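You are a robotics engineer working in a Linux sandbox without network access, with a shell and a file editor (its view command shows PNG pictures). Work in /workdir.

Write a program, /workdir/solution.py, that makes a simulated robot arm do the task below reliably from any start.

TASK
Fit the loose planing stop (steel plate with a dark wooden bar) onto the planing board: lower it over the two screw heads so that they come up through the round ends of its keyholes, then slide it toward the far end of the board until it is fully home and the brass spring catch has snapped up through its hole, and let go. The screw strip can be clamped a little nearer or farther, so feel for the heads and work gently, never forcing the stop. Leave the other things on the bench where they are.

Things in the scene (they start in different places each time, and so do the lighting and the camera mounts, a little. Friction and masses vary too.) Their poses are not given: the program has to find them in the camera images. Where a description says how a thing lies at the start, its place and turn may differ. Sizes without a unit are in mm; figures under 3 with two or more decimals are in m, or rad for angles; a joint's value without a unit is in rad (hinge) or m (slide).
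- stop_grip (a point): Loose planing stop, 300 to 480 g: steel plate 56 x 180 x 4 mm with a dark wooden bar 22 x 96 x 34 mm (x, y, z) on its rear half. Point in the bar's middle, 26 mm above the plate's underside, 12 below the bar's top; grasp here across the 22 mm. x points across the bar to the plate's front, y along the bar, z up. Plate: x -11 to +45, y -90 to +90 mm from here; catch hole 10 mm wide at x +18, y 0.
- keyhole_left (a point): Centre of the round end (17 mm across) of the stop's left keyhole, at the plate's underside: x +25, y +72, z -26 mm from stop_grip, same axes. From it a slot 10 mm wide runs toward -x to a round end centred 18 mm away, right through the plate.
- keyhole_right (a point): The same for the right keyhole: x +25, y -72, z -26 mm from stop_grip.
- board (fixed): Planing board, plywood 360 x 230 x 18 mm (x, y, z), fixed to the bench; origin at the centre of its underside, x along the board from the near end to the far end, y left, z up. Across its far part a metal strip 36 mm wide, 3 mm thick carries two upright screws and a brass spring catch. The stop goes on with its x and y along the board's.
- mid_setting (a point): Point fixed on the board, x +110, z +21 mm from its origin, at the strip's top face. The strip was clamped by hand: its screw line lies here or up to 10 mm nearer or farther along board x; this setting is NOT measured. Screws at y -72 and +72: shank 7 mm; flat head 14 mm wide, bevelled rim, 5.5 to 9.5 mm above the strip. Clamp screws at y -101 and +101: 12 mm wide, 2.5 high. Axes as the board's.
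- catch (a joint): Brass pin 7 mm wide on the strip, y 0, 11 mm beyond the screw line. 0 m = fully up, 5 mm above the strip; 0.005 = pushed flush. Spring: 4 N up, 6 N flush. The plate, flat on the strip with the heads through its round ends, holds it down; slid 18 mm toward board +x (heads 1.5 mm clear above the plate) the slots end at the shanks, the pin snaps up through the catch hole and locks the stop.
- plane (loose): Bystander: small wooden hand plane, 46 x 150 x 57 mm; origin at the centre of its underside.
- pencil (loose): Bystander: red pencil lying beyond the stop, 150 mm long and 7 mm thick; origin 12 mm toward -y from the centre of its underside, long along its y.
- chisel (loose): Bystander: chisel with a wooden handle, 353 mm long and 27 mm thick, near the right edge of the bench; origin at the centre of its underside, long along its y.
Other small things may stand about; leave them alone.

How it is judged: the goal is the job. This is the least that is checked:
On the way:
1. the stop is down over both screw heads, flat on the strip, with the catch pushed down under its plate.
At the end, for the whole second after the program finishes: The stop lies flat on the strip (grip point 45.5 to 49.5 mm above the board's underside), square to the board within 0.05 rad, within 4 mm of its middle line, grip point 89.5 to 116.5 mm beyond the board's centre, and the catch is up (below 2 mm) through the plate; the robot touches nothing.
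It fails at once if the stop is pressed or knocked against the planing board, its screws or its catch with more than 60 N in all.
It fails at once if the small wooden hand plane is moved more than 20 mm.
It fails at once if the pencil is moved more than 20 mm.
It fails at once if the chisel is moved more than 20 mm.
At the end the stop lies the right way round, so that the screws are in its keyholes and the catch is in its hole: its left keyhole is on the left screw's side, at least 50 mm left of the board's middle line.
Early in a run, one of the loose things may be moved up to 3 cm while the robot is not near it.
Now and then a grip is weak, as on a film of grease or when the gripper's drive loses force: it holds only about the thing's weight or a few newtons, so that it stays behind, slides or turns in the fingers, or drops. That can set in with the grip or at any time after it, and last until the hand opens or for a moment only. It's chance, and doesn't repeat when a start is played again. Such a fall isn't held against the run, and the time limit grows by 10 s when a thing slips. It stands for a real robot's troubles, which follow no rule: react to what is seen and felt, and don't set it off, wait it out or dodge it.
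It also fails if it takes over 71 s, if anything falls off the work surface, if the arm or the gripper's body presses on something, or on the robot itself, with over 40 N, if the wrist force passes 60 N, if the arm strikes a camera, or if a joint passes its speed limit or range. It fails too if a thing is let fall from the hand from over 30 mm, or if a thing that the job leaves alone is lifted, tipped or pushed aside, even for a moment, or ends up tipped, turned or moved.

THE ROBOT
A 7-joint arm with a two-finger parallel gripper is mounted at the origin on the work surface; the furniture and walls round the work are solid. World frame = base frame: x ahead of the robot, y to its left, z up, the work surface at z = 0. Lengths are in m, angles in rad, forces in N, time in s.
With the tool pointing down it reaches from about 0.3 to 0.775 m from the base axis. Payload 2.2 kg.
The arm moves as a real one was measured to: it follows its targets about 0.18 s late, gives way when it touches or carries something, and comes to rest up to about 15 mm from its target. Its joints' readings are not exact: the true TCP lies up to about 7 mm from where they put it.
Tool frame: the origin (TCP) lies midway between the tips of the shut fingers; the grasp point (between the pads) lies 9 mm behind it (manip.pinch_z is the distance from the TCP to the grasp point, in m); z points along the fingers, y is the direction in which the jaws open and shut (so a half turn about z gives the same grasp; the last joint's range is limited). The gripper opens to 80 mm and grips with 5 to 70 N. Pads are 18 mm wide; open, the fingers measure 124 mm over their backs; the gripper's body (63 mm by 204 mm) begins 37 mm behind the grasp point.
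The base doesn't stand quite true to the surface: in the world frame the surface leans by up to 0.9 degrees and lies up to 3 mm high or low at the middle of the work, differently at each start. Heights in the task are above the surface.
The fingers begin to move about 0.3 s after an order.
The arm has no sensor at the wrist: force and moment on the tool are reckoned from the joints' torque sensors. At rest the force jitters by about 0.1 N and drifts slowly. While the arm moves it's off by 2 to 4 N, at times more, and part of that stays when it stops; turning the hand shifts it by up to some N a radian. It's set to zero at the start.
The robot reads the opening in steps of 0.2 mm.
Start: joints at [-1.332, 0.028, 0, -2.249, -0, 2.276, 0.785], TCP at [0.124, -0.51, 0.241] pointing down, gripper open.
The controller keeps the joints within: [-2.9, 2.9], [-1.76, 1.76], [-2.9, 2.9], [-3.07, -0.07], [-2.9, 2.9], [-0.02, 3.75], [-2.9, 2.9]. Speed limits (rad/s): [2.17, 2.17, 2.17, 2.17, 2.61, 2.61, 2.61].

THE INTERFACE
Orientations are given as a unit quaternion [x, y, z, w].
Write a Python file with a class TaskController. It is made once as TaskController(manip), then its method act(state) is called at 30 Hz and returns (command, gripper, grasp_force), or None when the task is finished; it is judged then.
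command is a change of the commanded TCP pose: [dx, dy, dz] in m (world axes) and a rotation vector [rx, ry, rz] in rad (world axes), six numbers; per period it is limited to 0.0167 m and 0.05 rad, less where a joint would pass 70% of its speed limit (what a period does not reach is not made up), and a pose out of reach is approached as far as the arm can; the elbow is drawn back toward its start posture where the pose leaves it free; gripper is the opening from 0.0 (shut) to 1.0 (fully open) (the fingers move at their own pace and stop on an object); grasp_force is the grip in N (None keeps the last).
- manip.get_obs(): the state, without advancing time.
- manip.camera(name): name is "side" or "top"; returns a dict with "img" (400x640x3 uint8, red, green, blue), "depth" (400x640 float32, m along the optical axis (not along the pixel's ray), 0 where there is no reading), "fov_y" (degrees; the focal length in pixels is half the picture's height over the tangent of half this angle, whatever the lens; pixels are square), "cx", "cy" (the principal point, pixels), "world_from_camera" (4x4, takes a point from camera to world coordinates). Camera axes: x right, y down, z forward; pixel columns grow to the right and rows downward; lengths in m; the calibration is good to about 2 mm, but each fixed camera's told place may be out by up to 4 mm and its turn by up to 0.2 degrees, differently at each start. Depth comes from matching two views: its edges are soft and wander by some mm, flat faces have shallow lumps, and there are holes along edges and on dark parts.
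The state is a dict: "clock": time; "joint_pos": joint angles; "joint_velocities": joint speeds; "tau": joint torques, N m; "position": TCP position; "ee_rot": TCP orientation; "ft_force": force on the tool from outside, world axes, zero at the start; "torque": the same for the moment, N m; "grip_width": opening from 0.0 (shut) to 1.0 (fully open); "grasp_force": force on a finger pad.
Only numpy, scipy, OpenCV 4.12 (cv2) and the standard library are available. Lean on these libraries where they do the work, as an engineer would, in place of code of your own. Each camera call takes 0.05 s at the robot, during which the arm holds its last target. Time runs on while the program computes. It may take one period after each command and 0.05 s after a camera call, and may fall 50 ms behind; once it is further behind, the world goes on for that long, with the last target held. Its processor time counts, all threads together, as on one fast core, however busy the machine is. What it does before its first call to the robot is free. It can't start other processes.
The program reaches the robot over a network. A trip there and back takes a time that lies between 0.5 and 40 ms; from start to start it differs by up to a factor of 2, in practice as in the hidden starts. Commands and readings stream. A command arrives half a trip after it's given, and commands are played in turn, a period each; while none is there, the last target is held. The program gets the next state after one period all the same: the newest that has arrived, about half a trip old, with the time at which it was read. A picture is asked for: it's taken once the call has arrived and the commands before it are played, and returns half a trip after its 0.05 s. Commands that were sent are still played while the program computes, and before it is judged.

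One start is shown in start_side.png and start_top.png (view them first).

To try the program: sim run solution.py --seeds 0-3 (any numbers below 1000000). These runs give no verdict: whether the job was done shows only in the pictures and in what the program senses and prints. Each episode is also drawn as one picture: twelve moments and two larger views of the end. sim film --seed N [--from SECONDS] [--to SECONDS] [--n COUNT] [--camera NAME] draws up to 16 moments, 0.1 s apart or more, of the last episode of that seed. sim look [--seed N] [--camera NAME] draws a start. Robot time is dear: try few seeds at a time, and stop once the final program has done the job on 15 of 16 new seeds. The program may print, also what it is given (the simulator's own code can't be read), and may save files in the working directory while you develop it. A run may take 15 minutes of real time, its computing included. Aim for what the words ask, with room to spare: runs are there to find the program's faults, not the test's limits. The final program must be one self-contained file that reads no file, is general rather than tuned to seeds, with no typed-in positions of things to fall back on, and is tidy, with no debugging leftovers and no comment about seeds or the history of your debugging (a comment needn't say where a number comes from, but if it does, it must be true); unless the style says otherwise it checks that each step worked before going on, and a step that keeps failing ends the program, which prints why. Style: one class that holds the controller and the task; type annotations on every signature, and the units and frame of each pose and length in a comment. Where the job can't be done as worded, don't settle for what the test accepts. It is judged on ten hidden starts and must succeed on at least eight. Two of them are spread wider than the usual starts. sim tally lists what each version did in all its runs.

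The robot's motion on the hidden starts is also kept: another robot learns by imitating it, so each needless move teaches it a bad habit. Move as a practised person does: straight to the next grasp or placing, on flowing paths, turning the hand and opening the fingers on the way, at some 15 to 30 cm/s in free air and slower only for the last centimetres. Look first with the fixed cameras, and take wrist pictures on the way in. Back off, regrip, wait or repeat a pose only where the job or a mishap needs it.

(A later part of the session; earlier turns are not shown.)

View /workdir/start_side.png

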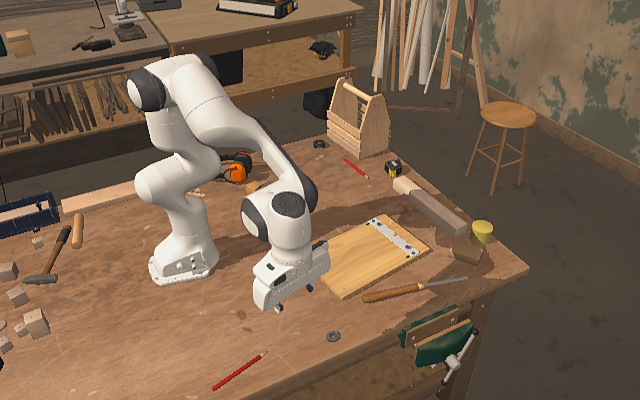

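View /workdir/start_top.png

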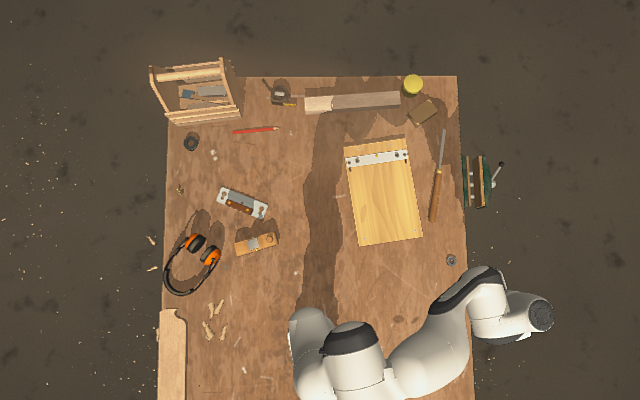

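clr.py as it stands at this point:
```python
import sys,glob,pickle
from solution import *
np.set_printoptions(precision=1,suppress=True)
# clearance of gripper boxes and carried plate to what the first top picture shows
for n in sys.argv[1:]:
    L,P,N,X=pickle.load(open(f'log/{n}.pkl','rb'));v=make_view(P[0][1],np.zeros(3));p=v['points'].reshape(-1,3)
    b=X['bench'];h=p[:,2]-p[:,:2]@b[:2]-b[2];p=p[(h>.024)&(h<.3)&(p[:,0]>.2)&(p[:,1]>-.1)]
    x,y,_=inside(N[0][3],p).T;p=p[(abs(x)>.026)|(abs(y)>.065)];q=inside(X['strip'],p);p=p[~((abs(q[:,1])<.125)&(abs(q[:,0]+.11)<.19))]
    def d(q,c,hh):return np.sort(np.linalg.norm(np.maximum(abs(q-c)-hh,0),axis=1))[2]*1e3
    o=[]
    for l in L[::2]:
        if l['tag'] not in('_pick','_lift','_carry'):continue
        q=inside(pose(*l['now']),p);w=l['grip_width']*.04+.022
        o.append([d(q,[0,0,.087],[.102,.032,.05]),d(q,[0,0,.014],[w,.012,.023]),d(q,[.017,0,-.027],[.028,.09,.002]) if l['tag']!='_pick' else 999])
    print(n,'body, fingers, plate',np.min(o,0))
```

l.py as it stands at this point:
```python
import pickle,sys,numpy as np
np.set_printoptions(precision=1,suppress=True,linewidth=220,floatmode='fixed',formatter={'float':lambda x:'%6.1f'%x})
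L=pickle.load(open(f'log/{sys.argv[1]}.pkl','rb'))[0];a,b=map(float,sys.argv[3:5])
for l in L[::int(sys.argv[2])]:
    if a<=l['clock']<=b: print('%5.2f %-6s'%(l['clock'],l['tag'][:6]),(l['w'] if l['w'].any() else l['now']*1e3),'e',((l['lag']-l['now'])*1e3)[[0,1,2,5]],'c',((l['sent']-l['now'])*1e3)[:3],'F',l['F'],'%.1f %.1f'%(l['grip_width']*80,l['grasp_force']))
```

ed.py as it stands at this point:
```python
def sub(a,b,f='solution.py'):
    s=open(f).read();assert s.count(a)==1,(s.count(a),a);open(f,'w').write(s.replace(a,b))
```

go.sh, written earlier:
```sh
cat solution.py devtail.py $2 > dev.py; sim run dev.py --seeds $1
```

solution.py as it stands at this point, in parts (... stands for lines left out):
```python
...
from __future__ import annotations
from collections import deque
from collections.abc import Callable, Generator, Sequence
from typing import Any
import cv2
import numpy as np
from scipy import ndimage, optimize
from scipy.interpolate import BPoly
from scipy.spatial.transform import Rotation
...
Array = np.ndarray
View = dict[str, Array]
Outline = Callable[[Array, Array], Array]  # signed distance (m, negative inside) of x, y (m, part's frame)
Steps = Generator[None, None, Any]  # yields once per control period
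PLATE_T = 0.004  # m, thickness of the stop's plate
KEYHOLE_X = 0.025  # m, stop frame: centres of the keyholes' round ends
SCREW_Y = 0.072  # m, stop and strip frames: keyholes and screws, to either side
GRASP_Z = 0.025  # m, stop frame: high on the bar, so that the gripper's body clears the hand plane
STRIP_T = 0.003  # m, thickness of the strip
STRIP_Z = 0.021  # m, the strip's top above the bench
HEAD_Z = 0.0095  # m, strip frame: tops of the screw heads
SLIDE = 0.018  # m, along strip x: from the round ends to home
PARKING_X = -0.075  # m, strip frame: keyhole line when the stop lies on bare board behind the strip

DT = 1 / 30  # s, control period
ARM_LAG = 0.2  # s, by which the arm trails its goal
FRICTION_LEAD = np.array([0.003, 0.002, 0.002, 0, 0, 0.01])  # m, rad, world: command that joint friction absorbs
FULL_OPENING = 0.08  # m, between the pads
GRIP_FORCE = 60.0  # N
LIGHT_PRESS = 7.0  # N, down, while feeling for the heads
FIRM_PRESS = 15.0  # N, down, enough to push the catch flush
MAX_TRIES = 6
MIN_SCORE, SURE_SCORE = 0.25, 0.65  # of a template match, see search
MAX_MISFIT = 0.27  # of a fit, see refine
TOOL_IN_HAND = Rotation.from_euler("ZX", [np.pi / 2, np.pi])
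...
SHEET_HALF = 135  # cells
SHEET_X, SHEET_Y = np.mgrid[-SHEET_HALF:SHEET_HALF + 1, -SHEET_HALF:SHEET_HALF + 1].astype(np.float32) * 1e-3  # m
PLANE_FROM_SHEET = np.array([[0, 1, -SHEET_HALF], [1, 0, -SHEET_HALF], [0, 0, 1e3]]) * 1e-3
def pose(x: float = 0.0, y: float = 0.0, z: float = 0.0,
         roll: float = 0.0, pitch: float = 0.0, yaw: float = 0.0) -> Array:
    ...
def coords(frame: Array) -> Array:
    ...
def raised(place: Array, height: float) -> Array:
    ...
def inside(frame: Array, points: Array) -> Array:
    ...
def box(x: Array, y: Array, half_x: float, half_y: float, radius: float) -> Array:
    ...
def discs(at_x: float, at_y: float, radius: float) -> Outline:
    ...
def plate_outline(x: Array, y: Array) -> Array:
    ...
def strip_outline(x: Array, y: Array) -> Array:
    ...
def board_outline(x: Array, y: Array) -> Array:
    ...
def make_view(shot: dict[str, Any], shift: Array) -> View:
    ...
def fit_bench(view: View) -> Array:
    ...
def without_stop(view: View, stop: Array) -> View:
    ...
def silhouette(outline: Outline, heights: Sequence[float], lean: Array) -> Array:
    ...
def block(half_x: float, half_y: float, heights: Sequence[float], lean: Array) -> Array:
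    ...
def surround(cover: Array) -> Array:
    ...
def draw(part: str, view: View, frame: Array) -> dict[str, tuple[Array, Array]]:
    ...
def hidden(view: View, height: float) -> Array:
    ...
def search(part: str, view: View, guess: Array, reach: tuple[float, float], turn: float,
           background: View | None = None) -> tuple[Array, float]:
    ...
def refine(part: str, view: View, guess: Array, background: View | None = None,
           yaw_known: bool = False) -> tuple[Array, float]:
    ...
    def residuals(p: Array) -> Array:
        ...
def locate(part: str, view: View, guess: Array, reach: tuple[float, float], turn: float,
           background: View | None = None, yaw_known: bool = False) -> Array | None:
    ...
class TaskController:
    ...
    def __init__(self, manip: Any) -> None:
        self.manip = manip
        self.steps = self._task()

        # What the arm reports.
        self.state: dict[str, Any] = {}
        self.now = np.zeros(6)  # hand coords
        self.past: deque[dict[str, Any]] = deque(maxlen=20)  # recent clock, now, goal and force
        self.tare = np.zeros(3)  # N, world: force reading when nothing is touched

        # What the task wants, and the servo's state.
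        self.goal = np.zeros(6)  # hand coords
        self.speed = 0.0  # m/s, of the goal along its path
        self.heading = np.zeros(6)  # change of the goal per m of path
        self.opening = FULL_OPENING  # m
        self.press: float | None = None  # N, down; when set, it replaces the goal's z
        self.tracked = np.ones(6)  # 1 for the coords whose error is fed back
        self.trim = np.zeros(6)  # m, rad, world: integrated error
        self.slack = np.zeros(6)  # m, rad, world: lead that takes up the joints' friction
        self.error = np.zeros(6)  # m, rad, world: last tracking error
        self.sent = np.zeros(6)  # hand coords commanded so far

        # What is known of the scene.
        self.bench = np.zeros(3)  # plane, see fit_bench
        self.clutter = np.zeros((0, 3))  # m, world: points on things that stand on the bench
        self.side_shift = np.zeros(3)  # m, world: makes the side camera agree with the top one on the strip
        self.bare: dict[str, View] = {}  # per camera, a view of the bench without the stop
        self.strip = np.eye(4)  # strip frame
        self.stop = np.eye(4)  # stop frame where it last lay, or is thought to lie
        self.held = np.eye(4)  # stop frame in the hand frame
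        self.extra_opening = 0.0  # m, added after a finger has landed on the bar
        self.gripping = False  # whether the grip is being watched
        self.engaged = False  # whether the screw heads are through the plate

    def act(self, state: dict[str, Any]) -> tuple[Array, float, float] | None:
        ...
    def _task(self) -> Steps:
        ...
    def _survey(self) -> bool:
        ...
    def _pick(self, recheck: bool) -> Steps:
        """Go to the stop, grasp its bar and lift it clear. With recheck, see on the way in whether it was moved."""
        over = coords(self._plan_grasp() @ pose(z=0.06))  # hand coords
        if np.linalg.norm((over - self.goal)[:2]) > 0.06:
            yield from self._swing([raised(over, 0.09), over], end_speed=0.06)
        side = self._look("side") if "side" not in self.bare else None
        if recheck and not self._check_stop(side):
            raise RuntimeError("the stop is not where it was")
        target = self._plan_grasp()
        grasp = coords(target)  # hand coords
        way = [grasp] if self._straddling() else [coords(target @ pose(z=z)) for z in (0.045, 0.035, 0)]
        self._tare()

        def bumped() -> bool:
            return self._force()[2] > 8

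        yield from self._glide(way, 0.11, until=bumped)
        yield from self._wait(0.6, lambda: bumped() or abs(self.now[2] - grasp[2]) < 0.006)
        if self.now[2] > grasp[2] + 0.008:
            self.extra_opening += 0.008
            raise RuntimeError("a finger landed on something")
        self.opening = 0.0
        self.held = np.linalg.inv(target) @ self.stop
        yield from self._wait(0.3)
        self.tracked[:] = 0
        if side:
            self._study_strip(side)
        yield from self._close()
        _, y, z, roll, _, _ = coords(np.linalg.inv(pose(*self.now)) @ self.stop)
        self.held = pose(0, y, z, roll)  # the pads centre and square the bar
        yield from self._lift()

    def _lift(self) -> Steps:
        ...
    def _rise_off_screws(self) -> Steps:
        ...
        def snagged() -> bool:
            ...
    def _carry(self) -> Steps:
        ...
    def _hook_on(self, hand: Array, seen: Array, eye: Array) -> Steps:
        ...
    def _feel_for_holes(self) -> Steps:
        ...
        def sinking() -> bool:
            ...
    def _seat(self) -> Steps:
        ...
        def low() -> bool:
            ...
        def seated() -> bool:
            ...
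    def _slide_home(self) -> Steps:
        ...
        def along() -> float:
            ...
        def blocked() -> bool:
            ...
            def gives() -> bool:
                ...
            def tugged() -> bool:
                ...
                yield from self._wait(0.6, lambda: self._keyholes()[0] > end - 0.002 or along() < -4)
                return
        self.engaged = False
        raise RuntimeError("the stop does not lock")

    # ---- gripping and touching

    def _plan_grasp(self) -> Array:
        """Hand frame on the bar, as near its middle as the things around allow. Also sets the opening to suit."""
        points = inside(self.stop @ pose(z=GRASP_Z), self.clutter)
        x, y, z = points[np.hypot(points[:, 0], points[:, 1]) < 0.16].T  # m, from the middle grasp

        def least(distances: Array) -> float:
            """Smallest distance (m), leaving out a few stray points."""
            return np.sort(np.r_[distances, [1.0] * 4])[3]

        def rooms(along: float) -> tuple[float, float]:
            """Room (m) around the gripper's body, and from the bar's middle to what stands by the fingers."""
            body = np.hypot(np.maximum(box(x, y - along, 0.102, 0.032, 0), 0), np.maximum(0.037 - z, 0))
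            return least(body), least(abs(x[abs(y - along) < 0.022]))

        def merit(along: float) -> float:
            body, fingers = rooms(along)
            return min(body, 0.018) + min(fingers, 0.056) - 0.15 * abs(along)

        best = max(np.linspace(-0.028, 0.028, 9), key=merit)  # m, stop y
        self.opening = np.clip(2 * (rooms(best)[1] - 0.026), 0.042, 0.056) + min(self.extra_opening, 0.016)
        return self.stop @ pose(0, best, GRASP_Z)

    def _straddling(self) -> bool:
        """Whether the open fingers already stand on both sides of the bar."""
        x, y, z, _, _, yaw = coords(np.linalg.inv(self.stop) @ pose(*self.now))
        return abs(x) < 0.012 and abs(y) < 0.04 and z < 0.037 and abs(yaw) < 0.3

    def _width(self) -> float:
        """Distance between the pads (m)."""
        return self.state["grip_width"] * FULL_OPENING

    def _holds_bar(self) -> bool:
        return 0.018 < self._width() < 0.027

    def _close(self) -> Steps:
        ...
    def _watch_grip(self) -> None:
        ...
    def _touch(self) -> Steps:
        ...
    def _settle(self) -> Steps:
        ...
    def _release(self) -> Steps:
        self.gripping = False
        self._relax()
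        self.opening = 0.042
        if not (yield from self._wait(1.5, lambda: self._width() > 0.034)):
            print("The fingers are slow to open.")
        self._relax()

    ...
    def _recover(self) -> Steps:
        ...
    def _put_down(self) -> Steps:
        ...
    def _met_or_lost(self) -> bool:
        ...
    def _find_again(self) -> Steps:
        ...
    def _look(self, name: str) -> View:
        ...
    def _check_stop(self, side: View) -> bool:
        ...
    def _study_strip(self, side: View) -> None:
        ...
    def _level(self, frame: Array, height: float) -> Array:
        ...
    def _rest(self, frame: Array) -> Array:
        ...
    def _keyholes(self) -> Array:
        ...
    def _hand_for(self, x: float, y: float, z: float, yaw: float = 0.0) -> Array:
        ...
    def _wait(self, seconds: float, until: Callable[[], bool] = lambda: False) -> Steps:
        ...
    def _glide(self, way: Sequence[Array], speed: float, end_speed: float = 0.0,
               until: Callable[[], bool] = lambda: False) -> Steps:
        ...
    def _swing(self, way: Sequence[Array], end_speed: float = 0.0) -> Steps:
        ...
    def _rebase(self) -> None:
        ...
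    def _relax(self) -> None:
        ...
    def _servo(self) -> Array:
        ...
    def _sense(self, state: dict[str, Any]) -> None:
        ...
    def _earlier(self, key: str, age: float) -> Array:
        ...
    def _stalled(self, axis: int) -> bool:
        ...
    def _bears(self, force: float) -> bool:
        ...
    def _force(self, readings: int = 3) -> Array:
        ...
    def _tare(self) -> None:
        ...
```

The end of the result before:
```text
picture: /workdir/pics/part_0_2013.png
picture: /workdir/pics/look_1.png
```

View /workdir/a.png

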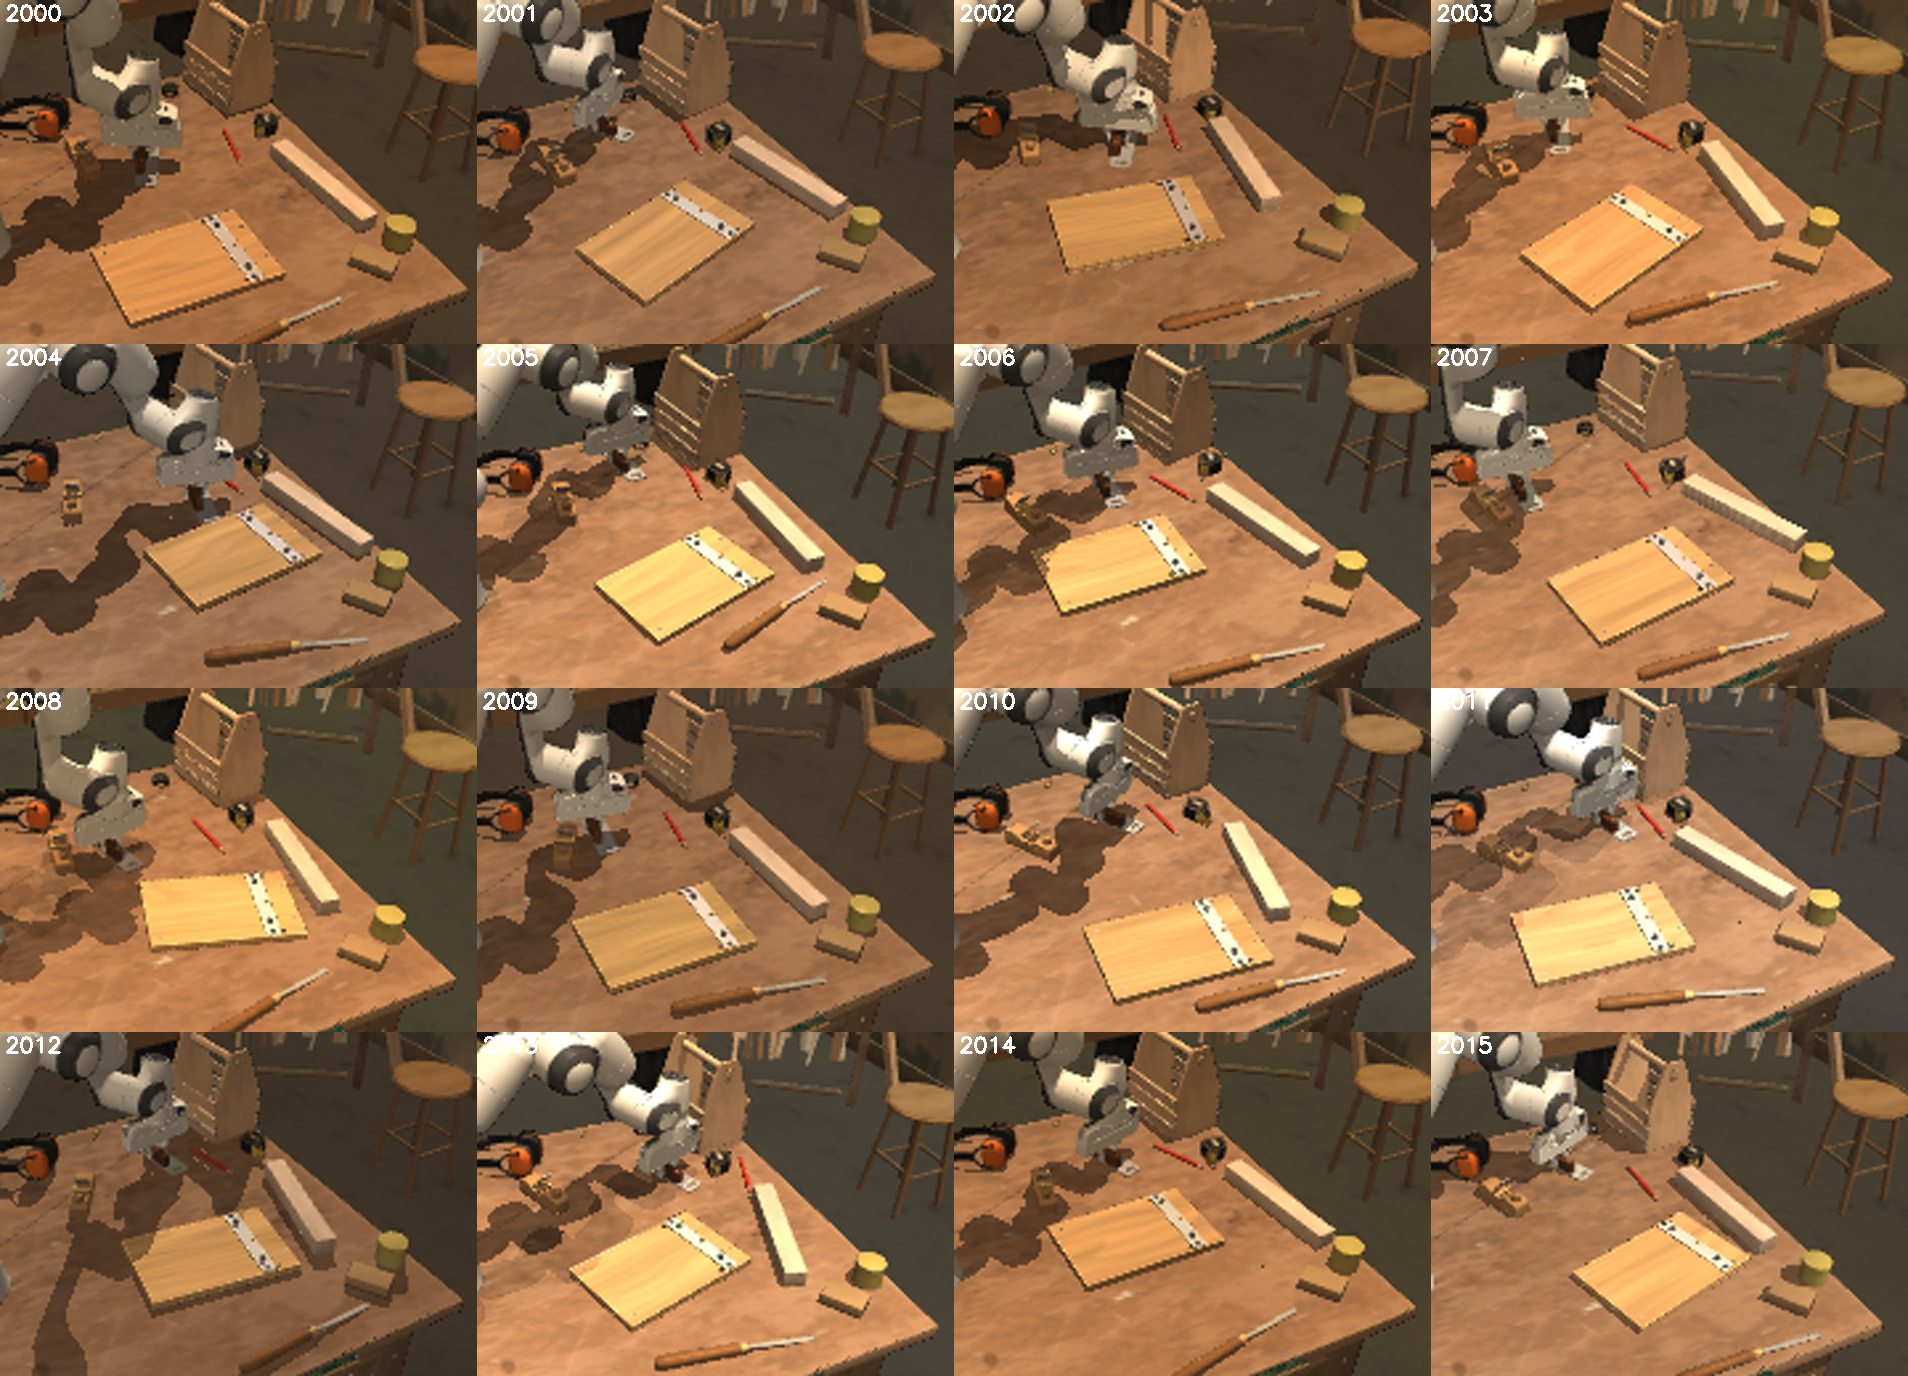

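```bash
cd /workdir; for s in $(seq 2000 2015); do sim film --seed $s --from 0 --to 15 --n 2 --camera top; done; python3 - <<'E'
import cv2,glob,os,numpy as np
f=max(glob.glob('pics/part_*_2007.png'),key=os.path.getmtime);print(cv2.imread(f).shape)
o=[]
for s in range(2000,2016):
    im=cv2.imread(max(glob.glob(f'pics/part_*_{s}.png'),key=os.path.getmtime));h,w=im.shape[:2]
    w=w//2 if w<3*h else w//4
    a,b=im[:,:w],im[:,w:2*w];d=np.clip(128+1.5*(b.astype(int)-a),0,255).astype('u1')
    c=cv2.resize(d[int(h*.12):int(h*.75),int(w*.18):int(w*.8)],(480,366),interpolation=cv2.INTER_CUBIC);cv2.putText(c,str(s),(5,20),0,.7,(255,255,255),2);o.append(c)
cv2.imwrite('a.png',np.vstack([np.hstack(o[i:i+4]) for i in range(0,16,4)]))
E
```

View /workdir/a.png

```text
picture: /workdir/pics/part_1_2000.png
picture: /workdir/pics/part_2_2001.png
picture: /workdir/pics/part_3_2002.png
picture: /workdir/pics/part_4_2003.png
picture: /workdir/pics/part_5_2004.png
picture: /workdir/pics/part_6_2005.png
picture: /workdir/pics/part_7_2006.png
picture: /workdir/pics/part_8_2007.png
picture: /workdir/pics/part_9_2008.png
picture: /workdir/pics/part_10_2009.png
picture: /workdir/pics/part_11_2010.png
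picture: /workdir/pics/part_12_2011.png
picture: /workdir/pics/part_13_2012.png
picture: /workdir/pics/part_14_2013.png
picture: /workdir/pics/part_15_2014.png
picture: /workdir/pics/part_16_2015.png
(450, 1200, 3)
```

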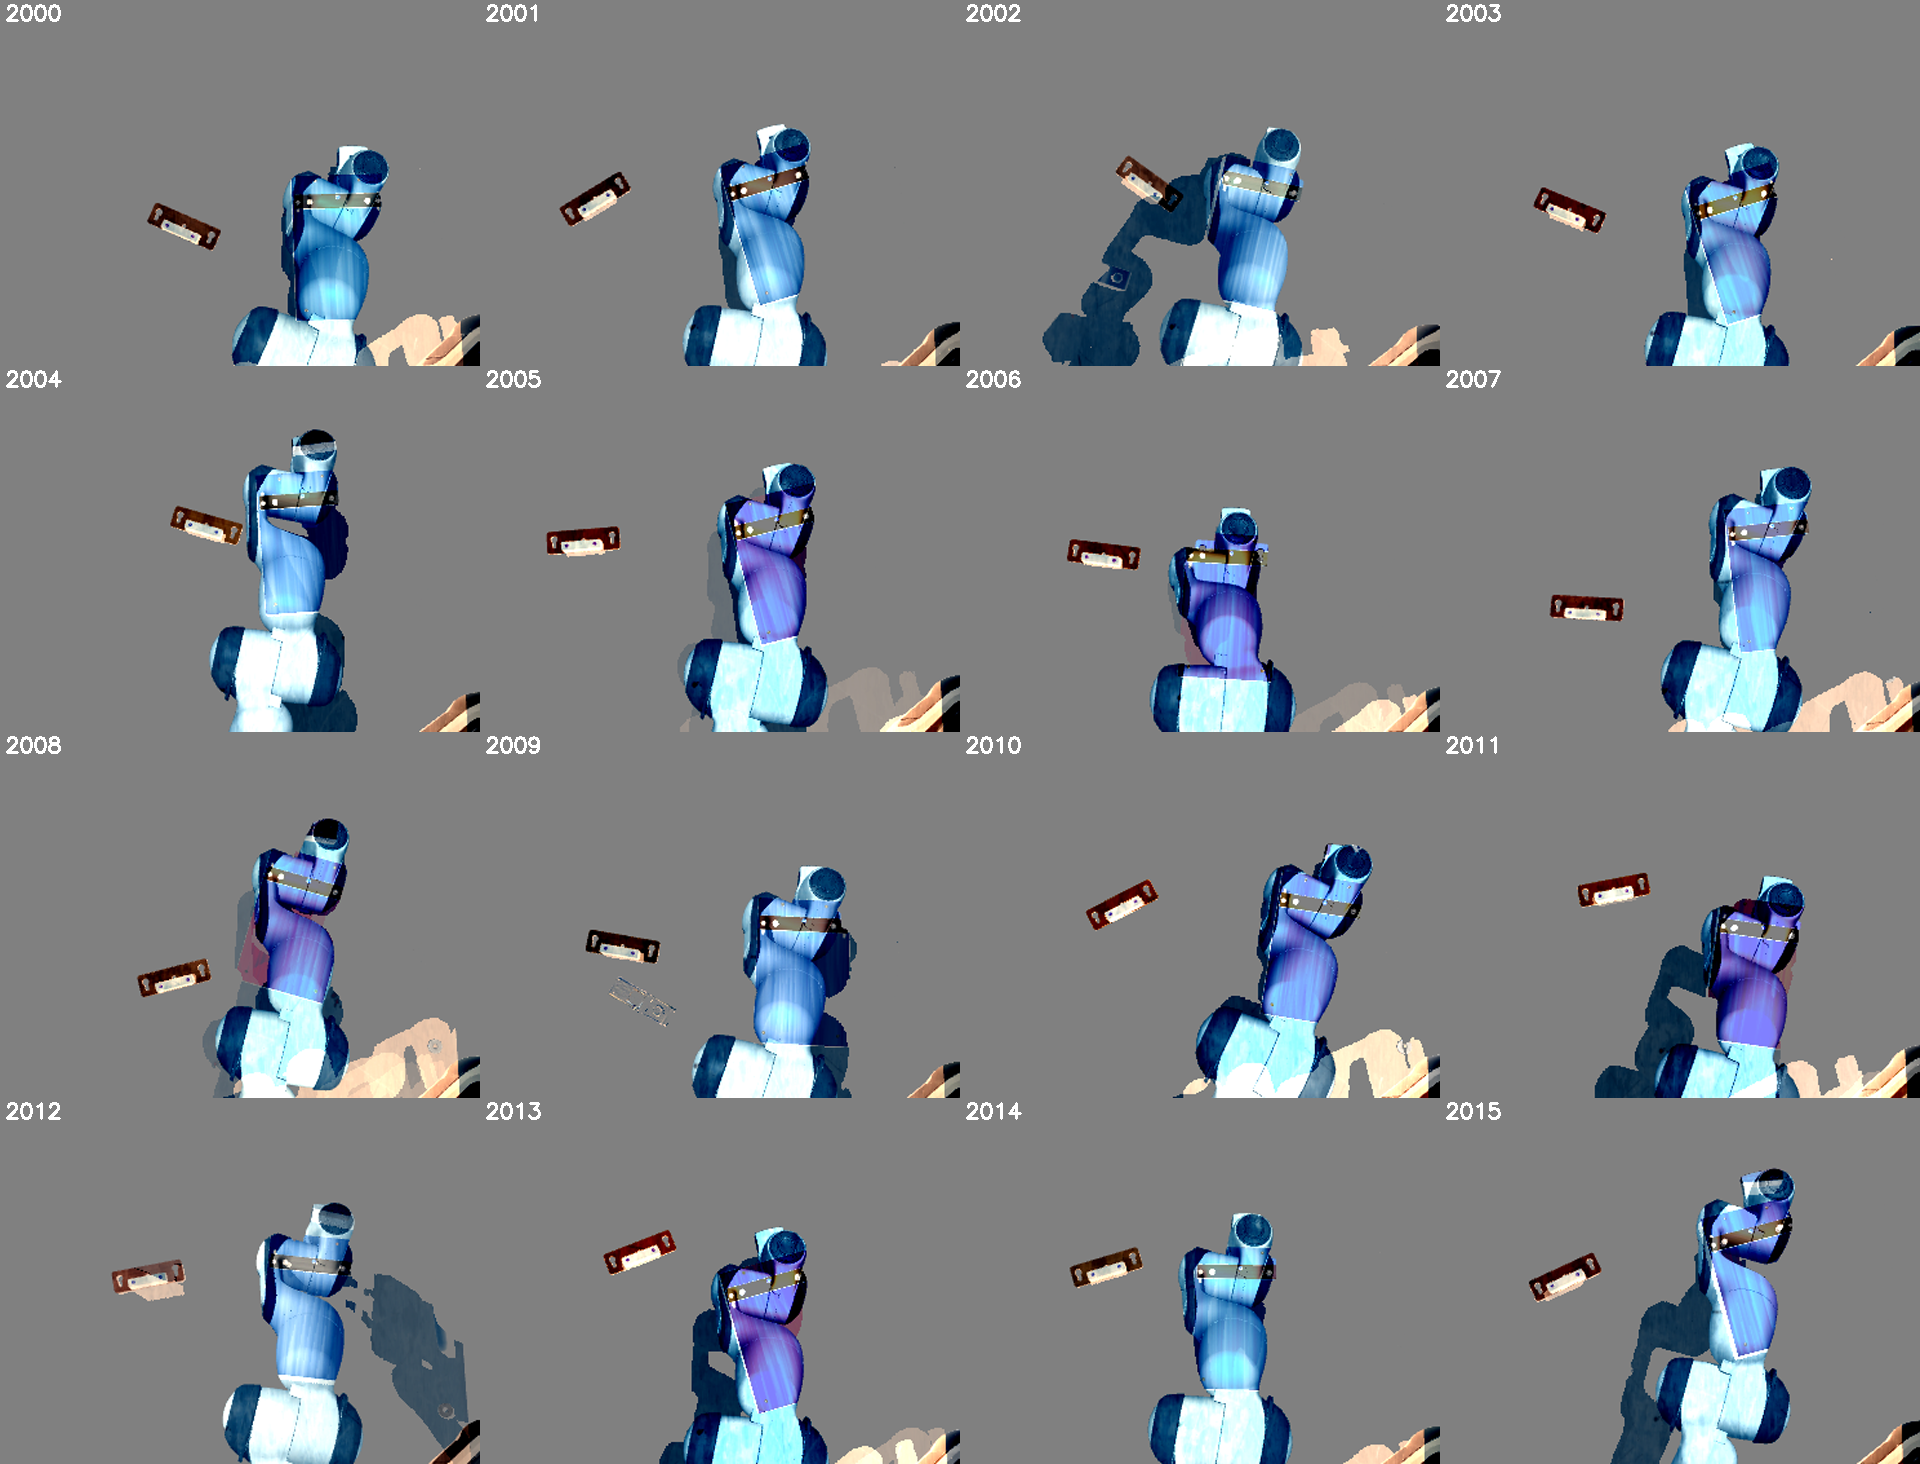

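```bash
cd /workdir; sim film --seed 2009 --from 4 --to 7.3 --n 12 --camera side; sh go.sh 2009 | cut -c1-170; sim tally | tail -1
```

```text
picture: /workdir/pics/part_17_2009.png
seed 2009: ran (15.92 s, 0.22 s of it while the program computed)
  peaks (forces smoothed over 0.04 s; joint_speed as a share of its limit): {'wrist_N': 17.65, 'joint_speed': 0.28}
  printed:
    0.14 _pick  stop [ 481.2  258.9    4.2    7.9   11.1 -162.9] op 80 s:strip 0.79 r:strip 0.13 s:stop 0.74 r:stop 0.10 s:strip 0.84 r:strip 0.14
    5.58 _lift  stop [ 465.8  239.4    4.2    7.9   11.1 -170.4] op 0 s:stop 0.78 r:stop 0.12 s:strip 0.85 r:strip 0.14 r:strip 0.14
    6.14 _carry  held [  0.0  -3.8 -24.9   7.6   0.0   0.0] strip [ 550.4 -197.4  -44.2] [-12.7  -3.2]
    8.32 _hook_on [-73.7  -0.0  26.3  -6.4   8.0  10.4] held [ -8.1  -5.2 -24.9   7.6   0.0   3.9] s:held  0.51 r:held  0.12
    9.79 _feel_for_holes [-5.9  1.4  9.5 -0.8 -1.2  6.7] held [ -7.7  -4.5 -25.6   7.6   0.0   3.9]
    10.49 _seat [-2.0 -1.0  5.9  0.1 -4.1 -2.8]
    11.03 _slide_home [-1.8 -0.6  0.6  4.9 -0.1 -5.9]
           [18.2 -2.1 -0.6  4.3  1.1 -4.7] [-7.5  0.7 17.4]
           [ 14.9  -1.8  -0.4  -0.4 -11.8  -4.1] [ 7.7 -0.4  4.5]
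    13.03 _release [16.5 -1.1 -0.2  4.4  5.7 -6.5]
    Done: the stop is home and its catch holds.
    log 25968
seed 2009 drawn, picture: /workdir/pics/film_66_2009.png
1 run
version 12, dev.py: 1 runs, on seeds 2009; peak wrist force 18 N, highest fall 0 mm, largest shift of a thing to be left alone 5 mm
```

View /workdir/pics/part_17_2009.png

```bash
cd /workdir; python3 clr.py 25968; python3 l.py 25968 2 4.6 7.4; for t in 0 4.5 5.5 6.0 6.3 6.6 6.9 7.3; do sim film --seed 2009 --from $t --to 15 --n 2 --camera side; done >/dev/null; python3 - <<'E'
import cv2,glob,os,numpy as np
fs=sorted(glob.glob('pics/part_*_2009.png'),key=os.path.getmtime)[-8:]
o=[cv2.resize(cv2.imread(f)[150:270,220:360],None,fx=3.4,fy=3.4,interpolation=cv2.INTER_CUBIC) for f in fs]
cv2.imwrite('a.png',np.vstack([np.hstack(o[:4]),np.hstack(o[4:])]))
E
```

View /workdir/a.png

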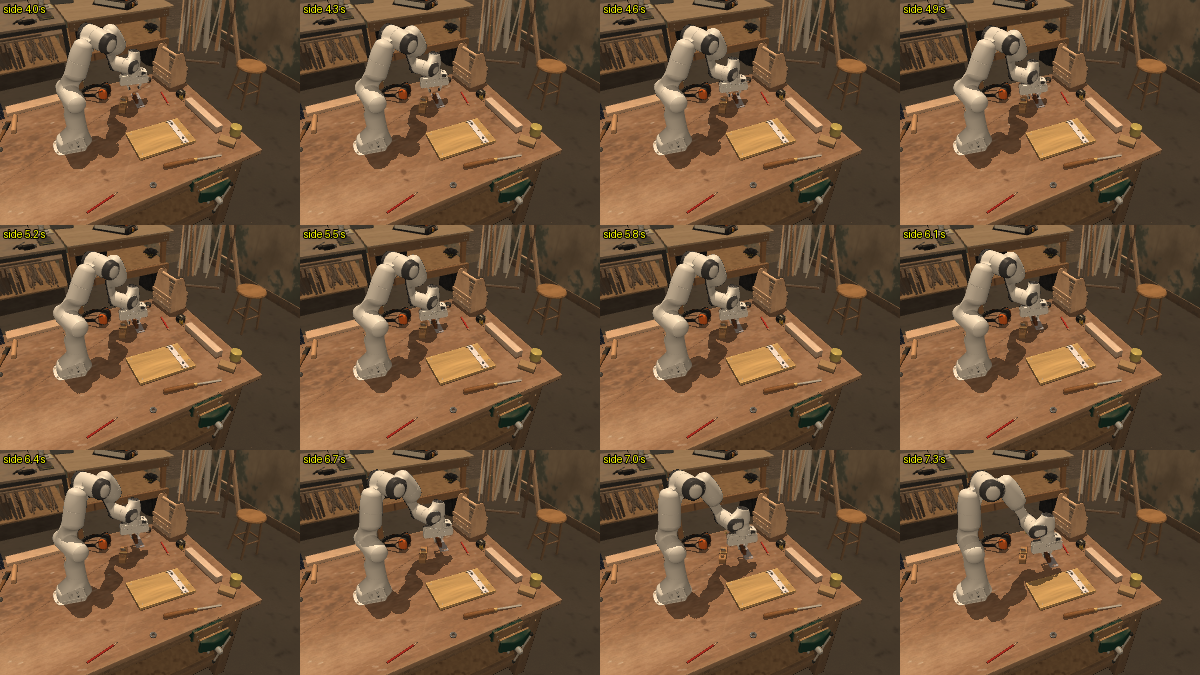

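```text
25968 body, fingers, plate [15.4  5.2 48.1]
 4.64 _pick  [ 466.0  245.4   47.5    8.7   16.7 -181.6] e [   1.6    0.7   -1.3   11.2] c [   0.2   -0.4  -17.7] F [   1.8    1.3   -0.5] 56.0 0.2
 4.71 _pick  [ 465.6  245.0   42.5    9.4   15.0 -181.7] e [   1.8    1.1   -1.3   11.3] c [   0.4    0.2  -14.9] F [   1.2    0.9   -0.7] 56.0 0.3
 4.78 _pick  [ 465.1  244.7   38.4    9.2   13.7 -181.2] e [   2.2    1.4   -1.1   10.8] c [   1.4    0.7  -12.3] F [   1.3   -0.6   -0.5] 56.0 0.2
 4.84 _pick  [ -82.5  426.9  -15.2    0.1    2.0 -133.4] e [   2.8    1.6   -0.8    9.7] c [   2.7    1.1   -9.1] F [   1.5    1.7   -0.6] 56.0 0.4
 4.91 _pick  [ -82.9  426.9  -17.4   -0.9    0.9 -132.0] e [   3.2    1.6   -0.9    8.3] c [   3.7    1.2   -7.3] F [  -0.3    1.3   -0.1] 56.0 0.4
 4.97 _pick  [ -83.0  426.9  -18.8   -2.0   -0.5 -130.7] e [   3.4    1.6   -1.3    7.0] c [   4.5    1.5   -6.5] F [   0.1    0.9    1.0] 56.0 0.4
 5.04 _pick  [ -83.0  426.8  -19.5   -3.2   -2.1 -129.7] e [   3.3    1.6   -1.4    5.9] c [   5.1    2.0   -5.5] F [   0.2    0.1    1.9] 56.0 0.4
 5.11 _pick  [ -82.7  426.7  -19.8   -4.5   -3.5 -128.2] e [   3.2    1.8   -1.1    4.4] c [   5.5    2.6   -5.5] F [  -0.1   -0.9    1.0] 56.0 0.2
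 5.17 _pick  [ -81.8  427.1  -20.0   -6.0   -4.3 -128.3] e [   3.1    1.9   -0.8    2.0] c [   3.9    1.8   -4.8] F [   1.3   -1.2    0.8] 56.0 0.1
 5.24 _pick  [ -81.6  427.1  -20.3   -7.0   -4.5 -125.9] e [   3.0    2.0   -0.6   -0.5] c [   3.8    1.8   -4.5] F [   0.5   -0.3    0.4] 52.6 0.0
 5.31 _pick  [ -81.6  426.8  -20.6   -8.3   -4.7 -124.9] e [   3.0    2.2   -0.2   -1.4] c [   3.8    2.1   -4.2] F [   1.0   -0.6    0.1] 46.8 0.0
 5.38 _pick  [ -81.4  426.6  -20.8   -9.3   -5.3 -124.5] e [   2.8    2.4   -0.0   -1.9] c [   3.6    2.3   -4.0] F [   1.2   -0.6    0.9] 40.5 0.3
 5.44 _pick  [ -80.9  426.4  -20.8   -9.2   -6.5 -124.4] e [   2.3    2.6    0.1   -1.9] c [   3.2    2.5   -3.9] F [   1.6   -1.4    2.0] 33.7 0.4
 5.51 _pick  [ -80.4  426.3  -20.8   -8.9   -7.4 -124.5] e [   1.9    2.7    0.1   -1.9] c [   2.7    2.6   -3.9] F [   1.3   -1.2    2.1] 27.2 0.4
 5.58 _lift  [ -79.7  429.5  -20.8   -1.1   -8.8 -124.3] e [   1.6    2.8    0.1   -2.0] c [   5.4    6.4   -1.8] F [  -0.6   -0.4    1.9] 21.6 59.9
 5.64 _lift  [ -79.6  429.6  -20.8   -1.0   -8.7 -125.0] e [   1.5    2.7    0.2   -1.3] c [   3.5    4.7    4.3] F [  -1.8   -1.3    4.0] 21.6 59.9
 5.71 _lift  [ -79.3  430.0  -20.6    0.4   -8.3 -126.1] e [   1.1    2.3   -0.0   -0.2] c [   3.0    4.2    9.8] F [  -0.1    0.7   -1.8] 21.6 59.8
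 5.78 _lift  [ -79.2  430.6  -20.5    4.0   -6.1 -126.9] e [   1.0    1.8   -0.2    0.6] c [   3.2    3.9   18.3] F [  -0.9   -0.7   -2.6] 21.6 59.8
 5.84 _lift  [ -79.0  431.2  -20.3    7.1   -4.6 -127.0] e [   0.8    1.3    1.5    0.8] c [   2.7    3.3   32.1] F [  -0.4    1.3   -3.7] 21.6 59.8
 5.91 _lift  [ -78.7  431.7  -19.3    9.2   -3.7 -126.9] e [   0.4    0.9    5.1    0.7] c [   2.1    2.7   46.6] F [  -0.3   -0.2   -6.9] 21.6 59.8
 5.97 _lift  [ -78.4  432.2  -16.5    9.7   -2.1 -126.9] e [  -0.1    0.5    9.6    0.7] c [   1.4    2.2   57.7] F [   0.1    0.6   -7.8] 21.6 59.8
 6.04 _lift  [ -77.5  432.4  -10.4    8.6   -0.5 -127.4] e [  -1.1    0.3   13.5    1.2] c [  -0.6    2.0   62.7] F [  -0.8    1.6   -6.9] 21.6 59.8
 6.11 _lift  [ -75.9  433.0   -0.0    7.5   -0.2 -128.1] e [  -2.8   -0.2   15.8    1.8] c [  -3.9    1.1   58.5] F [  -3.0    1.2   -8.1] 21.6 59.8
 6.17 _carry [ -73.7  434.0   13.4    7.1   -2.2 -128.4] e [  -5.1   -1.0   15.8    2.1] c [  -8.0   -4.4   56.3] F [  -0.9    0.3   -7.3] 21.6 59.8
 6.24 _carry [ -71.8  435.1   27.9    7.1   -5.0 -128.2] e [  -7.1   -2.0   14.2    2.0] c [ -11.8  -17.9   50.1] F [   0.7   -0.5   -5.4] 21.6 59.8
 6.31 _carry [ -70.6  435.9   41.6    6.9   -6.8 -127.2] e [  -8.5   -2.6   12.0    1.0] c [ -13.6  -34.7   41.3] F [  -1.6    1.2   -5.2] 21.6 59.8
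 6.38 _carry [ -70.5  434.8   53.5    6.2   -6.0 -123.4] e [  -8.7   -2.1    6.1   -2.6] c [ -15.2  -49.8   30.5] F [   0.5    1.6   -5.1] 21.6 59.8
 6.44 _carry [ -71.5  430.3   63.3    6.1   -3.8 -116.2] e [  -8.3   -5.7    6.4   -7.4] c [ -15.5  -66.4   22.2] F [  -1.8    1.0   -5.0] 21.6 59.8
 6.51 _carry [ -72.3  420.9   70.4    5.8   -2.8 -110.4] e [  -8.4  -10.7    5.7   -9.0] c [ -15.8  -73.3   14.5] F [  -2.7    1.5   -4.5] 21.6 59.8
 6.58 _carry [ -72.5  406.1   74.7    4.5   -2.2 -106.8] e [  -8.9  -12.8    4.9   -7.7] c [ -16.3  -75.8    9.3] F [  -0.7    2.8   -3.9] 21.6 59.8
 6.64 _carry [ -72.9  386.6   76.5    0.8    1.5 -104.1] e [  -9.2  -10.6    4.7   -5.4] c [ -16.6  -73.6    6.3] F [  -0.6    0.1   -5.0] 21.6 59.8
 6.71 _carry [ -73.6  365.3   76.6   -3.4    7.9 -101.2] e [  -9.1   -6.6    5.3   -3.4] c [ -16.5  -67.1    4.5] F [  -1.1    2.5   -5.5] 21.6 59.8
 6.78 _carry [ -74.4  344.6   75.6   -5.1   12.7  -97.4] e [  -8.9   -3.1    6.2   -2.3] c [ -16.2  -61.8    3.9] F [   0.9    1.9   -4.0] 21.6 59.8
 6.84 _carry [ -75.1  325.2   74.2   -4.0   13.6  -92.9] e [  -8.7   -0.9    7.2   -1.7] c [ -15.9  -59.1    4.6] F [  -2.7    0.3   -3.9] 21.6 59.8
 6.91 _carry [ -76.1  307.5   72.3   -3.0   12.8  -87.9] e [  -8.1   -0.5    8.4   -1.7] c [ -15.3  -59.7    4.9] F [  -0.3   -1.3   -6.2] 21.6 59.8
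 6.97 _carry [ -77.6  291.2   70.3   -3.5   13.3  -82.1] e [  -7.1   -1.4    9.3   -2.5] c [ -13.0  -61.9    4.8] F [  -0.0    0.7   -4.8] 21.6 59.8
 7.04 _carry [ -79.2  275.3   68.6   -4.6   14.9  -76.0] e [  -6.1   -2.7    9.7   -3.6] c [ -11.4  -63.9    4.7] F [  -1.6    1.9   -3.3] 21.6 59.8
 7.11 _carry [ -80.3  258.9   67.1   -4.7   15.9  -70.4] e [  -5.5   -3.5    9.7   -4.2] c [ -10.8  -64.6    4.2] F [  -2.2    0.2   -7.1] 21.6 59.8
 7.17 _carry [ -80.7  241.7   65.8   -3.9   15.6  -65.8] e [  -5.5   -3.4    9.4   -3.9] c [ -11.0  -63.6    3.5] F [  -0.6    2.6   -3.9] 21.6 59.8
 7.24 _carry [ -80.9  223.7   64.4   -3.4   14.9  -61.4] e [  -5.6   -2.5    9.0   -3.2] c [ -11.0  -61.9    2.7] F [  -2.0    2.5   -5.8] 21.6 59.8
 7.31 _carry [ -81.3  205.6   62.9   -3.7   14.8  -56.9] e [  -5.4   -1.5    8.7   -2.8] c [ -10.4  -60.3    1.9] F [  -0.7    1.0   -5.7] 21.6 59.8
 7.38 _carry [ -82.2  187.9   61.4   -4.0   15.1  -52.0] e [  -4.8   -0.9    8.1   -2.7] c [  -8.8  -59.8    0.9] F [  -0.3    1.9   -4.6] 21.6 59.8
```

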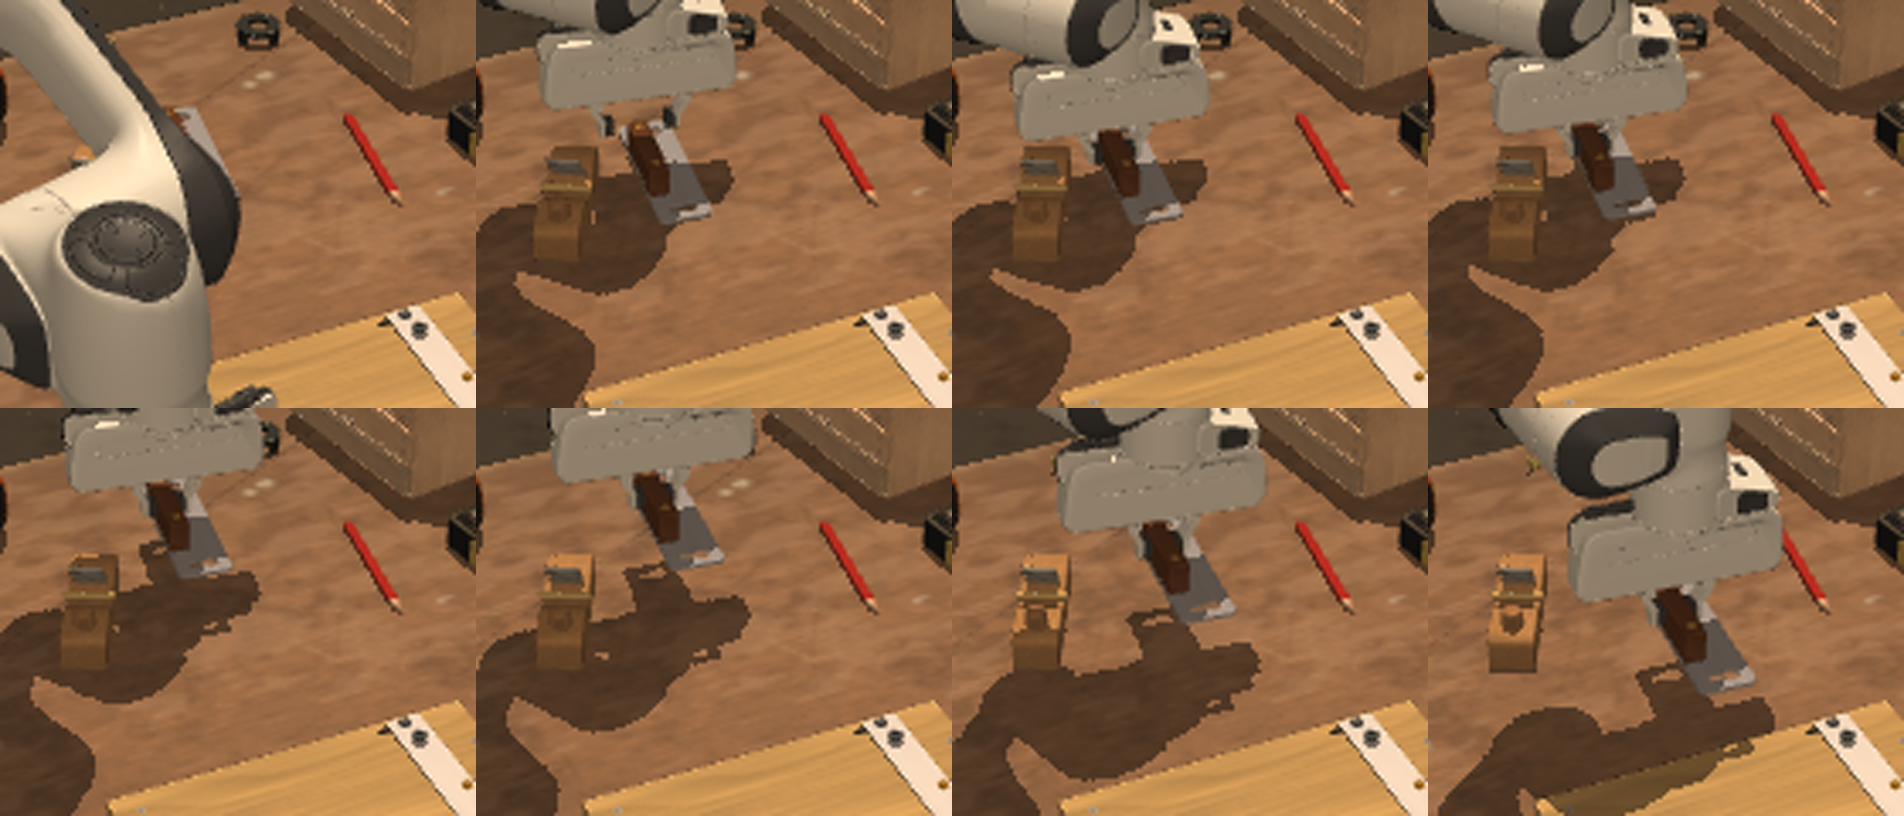

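```bash
cd /workdir; python3 - <<'E'
from ed import sub
s=open('solution.py').read()
a=s.index('    def _plan_grasp');b=s.index('    def _straddling')
s=s[:a]+'''    def _plan_grasp(self) -> Array:
        """Hand frame on the bar, as near its middle as the things around allow. Also sets the opening to suit.

        A finger comes down close to the bar on a side where something stands: landing on the bar does no harm.
        """
        if self._straddling():
            return self.stop @ pose(*inside(self.stop, self.now[:3])[:2], GRASP_Z)
        points = inside(self.stop @ pose(z=GRASP_Z), self.clutter)
        x, y, z = points[np.hypot(points[:, 0], points[:, 1]) < 0.16].T  # m, from the middle grasp

        def least(distances: Array) -> float:
            """Smallest distance (m), leaving out a few stray points."""
            return np.sort(np.r_[distances, [1.0] * 3])[2]

        def pad_room(along: float) -> Array:
            """How far (m) the rear and the front pad may stand from the bar's middle, up to what is of use."""
            beside = x[abs(y - along) < 0.025]
            return np.minimum(np.array([least(-beside[beside < 0]), least(beside[beside > 0])]) - FINGER_ROOM, 0.028)

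        def merit(along: float) -> float:
            body = np.hypot(np.maximum(box(x, y - along, 0.102, 0.032, 0), 0), np.maximum(0.037 - z, 0))  # m
            return min(least(body), 0.018) + pad_room(along).sum() - 0.15 * abs(along)

        best = max(np.linspace(-0.028, 0.028, 9), key=merit)  # m, stop y
        rear, front = np.maximum(pad_room(best), 0.015) + min(self.extra_gap, 0.012)  # m
        self.opening = rear + front
        return self.stop @ pose((front - rear) / 2, best, GRASP_Z)

'''+s[b:]
open('solution.py','w').write(s)
sub("self.extra_opening = 0.0  # m, added after","self.extra_gap = 0.0  # m, added at each pad after")
sub("self.extra_opening += 0.008","self.extra_gap += 0.004")
sub("GRIP_FORCE = 60.0","FINGER_ROOM = 0.038  # m, kept free behind a pad: the finger's 22 mm and the errors of arm and camera\nGRIP_FORCE = 60.0")
sub("self.opening = 0.042","self.opening = 0.037")
sub("self._width() > 0.034","self._width() > 0.032")
sub('''# the pads centre and square the bar
''','''# the pads centre and square the bar
        self.stop = pose(*self.now) @ self.held
''')
E
for s in 2009 2007 7; do sh go.sh $s | cut -c1-150 | grep -vE "drawn|_seat|_feel|^           "; done; sim tally | tail -1; python3 clr.py 25968 26336
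```

```text
seed 2009: ran (21.22 s, 0.15 s of it while the program computed)
  peaks (forces smoothed over 0.04 s; joint_speed as a share of its limit): {'wrist_N': 16.87, 'joint_speed': 0.27}
  printed:
    0.14 _pick  stop [ 481.2  258.9    4.2    7.9   11.1 -162.9] op 80 s:strip 0.79 r:strip 0.13 s:stop 0.74 r:stop 0.10 s:strip 0.84 r:strip 0.14
    5.47 _lift  stop [ 465.0  239.1    4.2    6.3    2.3 -174.6] op 0 s:stop 0.78 r:stop 0.12 s:strip 0.85 r:strip 0.14 r:strip 0.14
    6.04 _carry  held [  0.0 -26.8 -25.2   6.3   0.0   0.0] strip [ 550.4 -197.1  -45.0] [-12.7  -3.2]
    8.22 _hook_on [-69.1  -0.7  27.0  -5.8   7.6   6.9] held [ -4.4 -26.8 -25.2   6.3   0.0   8.2] s:held  0.59 r:held  0.13
    16.66 _slide_home [ 1.5 -0.5 -0.4  4.4 -2.4 -0.5]
    18.36 _release [18.9  0.2  0.6  2.9 -9.5 18.6]
    Done: the stop is home and its catch holds.
    log 25968
1 run
seed 2007: ran (43.15 s, 0.35 s of it while the program computed)
  peaks (forces smoothed over 0.04 s; joint_speed as a share of its limit): {'wrist_N': 24.44, 'joint_speed': 0.35}
  printed:
    0.17 _pick  stop [396.2 259.7   6.6   5.9  -1.1 -68.7] op 80 s:strip 0.82 r:strip 0.15 s:stop 0.74 r:stop 0.08 s:strip 0.83 r:strip 0.13
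    5.53 _lift  stop [377.1 240.2   6.5   5.4  -9.2 -61.5] op 0 s:stop 0.73 r:stop 0.13 s:strip 0.84 r:strip 0.14 r:strip 0.14
    6.16 _carry  held [  0.0 -12.1 -25.3   6.6   0.0   0.0] strip [ 601.9 -205.0   89.9] [-1.6  9.8]
    8.48 _hook_on [-70.3   6.6  25.8 -10.3   5.3 -10.1] held [ -4.1  -7.6 -25.3   6.6   0.0  -0.8] s:held  0.51 r:held  0.10
    10.92 _slide_home [-0.8  1.3  2.7 11.3 -4.3 -1.8]
    Try 1 failed at 15.4 s: the stop does not lock.
    15.45 _recover [13.3  1.8  1.5  8.7 -7.8 -9.7]
    17.18 _release [ -7.3  -0.3   4.5  10.7  -2.9 -24.0]
    18.31 _find_again [  1.1  -2.3  30.4   7.7 -14.1 -24.0] s:stop 0.23
    20.74 _pick  stop [ 572.6 -210.2   27.5  -34.2 -136.1   62.8] op 37 s:stop 0.38 r:stop 0.12 r:stop 0.10
    24.46 _lift  stop [ 573.3 -210.2   27.5  -34.2 -136.3   50.7] op 0
    25.69 _carry  held [  0.0  -0.1 -25.9  -4.2   0.0   0.0] strip [ 601.9 -205.0   89.9] [-1.6  9.8]
    Try 2 failed at 25.8 s: the stop bumped into something.
    25.79 _recover [  -3.2   -1.3   12.0  -49.7 -121.7  -18.6]
    25.89 _release [  -3.0    0.8   17.0  -44.2 -117.1  -16.1]
    26.99 _find_again [   6.6    0.2   34.7  -47.5 -131.2   -4.4] s:held  0.31 r:held  0.13
    29.42 _pick  stop [ 572.8 -208.9   24.9   13.5 -277.8   28.0] op 37 s:stop 0.34 r:stop 0.10 r:stop 0.08
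    33.15 _lift  stop [ 574.0 -208.9   25.2   13.5 -279.2   27.1] op 0
    34.35 _carry  held [  0.0   0.5 -26.3  -4.2   0.0   0.0] strip [ 601.9 -205.0   89.9] [-1.6  9.8]
    35.27 _hook_on [-72.2  10.3  32.4   6.4   0.5   8.9] held [ -1.8   4.9 -26.3  -4.2   0.0  -1.2] s:held  0.46 r:held  0.10
    37.98 _slide_home [ 1.4  1.6  0.0 -3.1  1.7  0.6]
    40.27 _release [18.8  1.3  0.3 -5.3  6.6 -1.7]
    Done: the stop is home and its catch holds.
    log 24418
1 run
seed 7: ran (16.23 s, 0.21 s of it while the program computed)
  peaks (forces smoothed over 0.04 s; joint_speed as a share of its limit): {'wrist_N': 18.35, 'joint_speed': 0.28}
  printed:
    0.16 _pick  stop [408.9 243.8   5.0  10.8 -10.8  30.1] op 80 s:strip 0.81 r:strip 0.14 s:stop 0.74 r:stop 0.11 s:strip 0.83 r:strip 0.18
    5.38 _lift  stop [399.2 238.0   4.9  11.1 -16.2  47.1] op 0 s:stop 0.71 r:stop 0.14 s:strip 0.83 r:strip 0.18 r:strip 0.18
    5.98 _carry  held [  0.0 -27.4 -25.0   8.0   0.0   0.0] strip [ 666.1 -226.6 -161.3] [ 5.1 -3.2]
    8.37 _hook_on [-66.4   1.2  25.4 -12.6   1.3 -22.6] held [ -2.6 -24.9 -25.0   8.0   0.0  -0.3] s:held  0.59 r:held  0.14
    11.23 _slide_home [ 1.2  0.6 -1.8  4.4 -0.4  6.1]
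    13.37 _release [17.9  1.7  0.7  3.1  6.5 17.8]
    Done: the stop is home and its catch holds.
    log 26336
1 run
The program as it stands hasn't run.
25968 body, fingers, plate [19.4 13.1 48.4]
26336 body, fingers, plate [20.1 11.  40.7]
```

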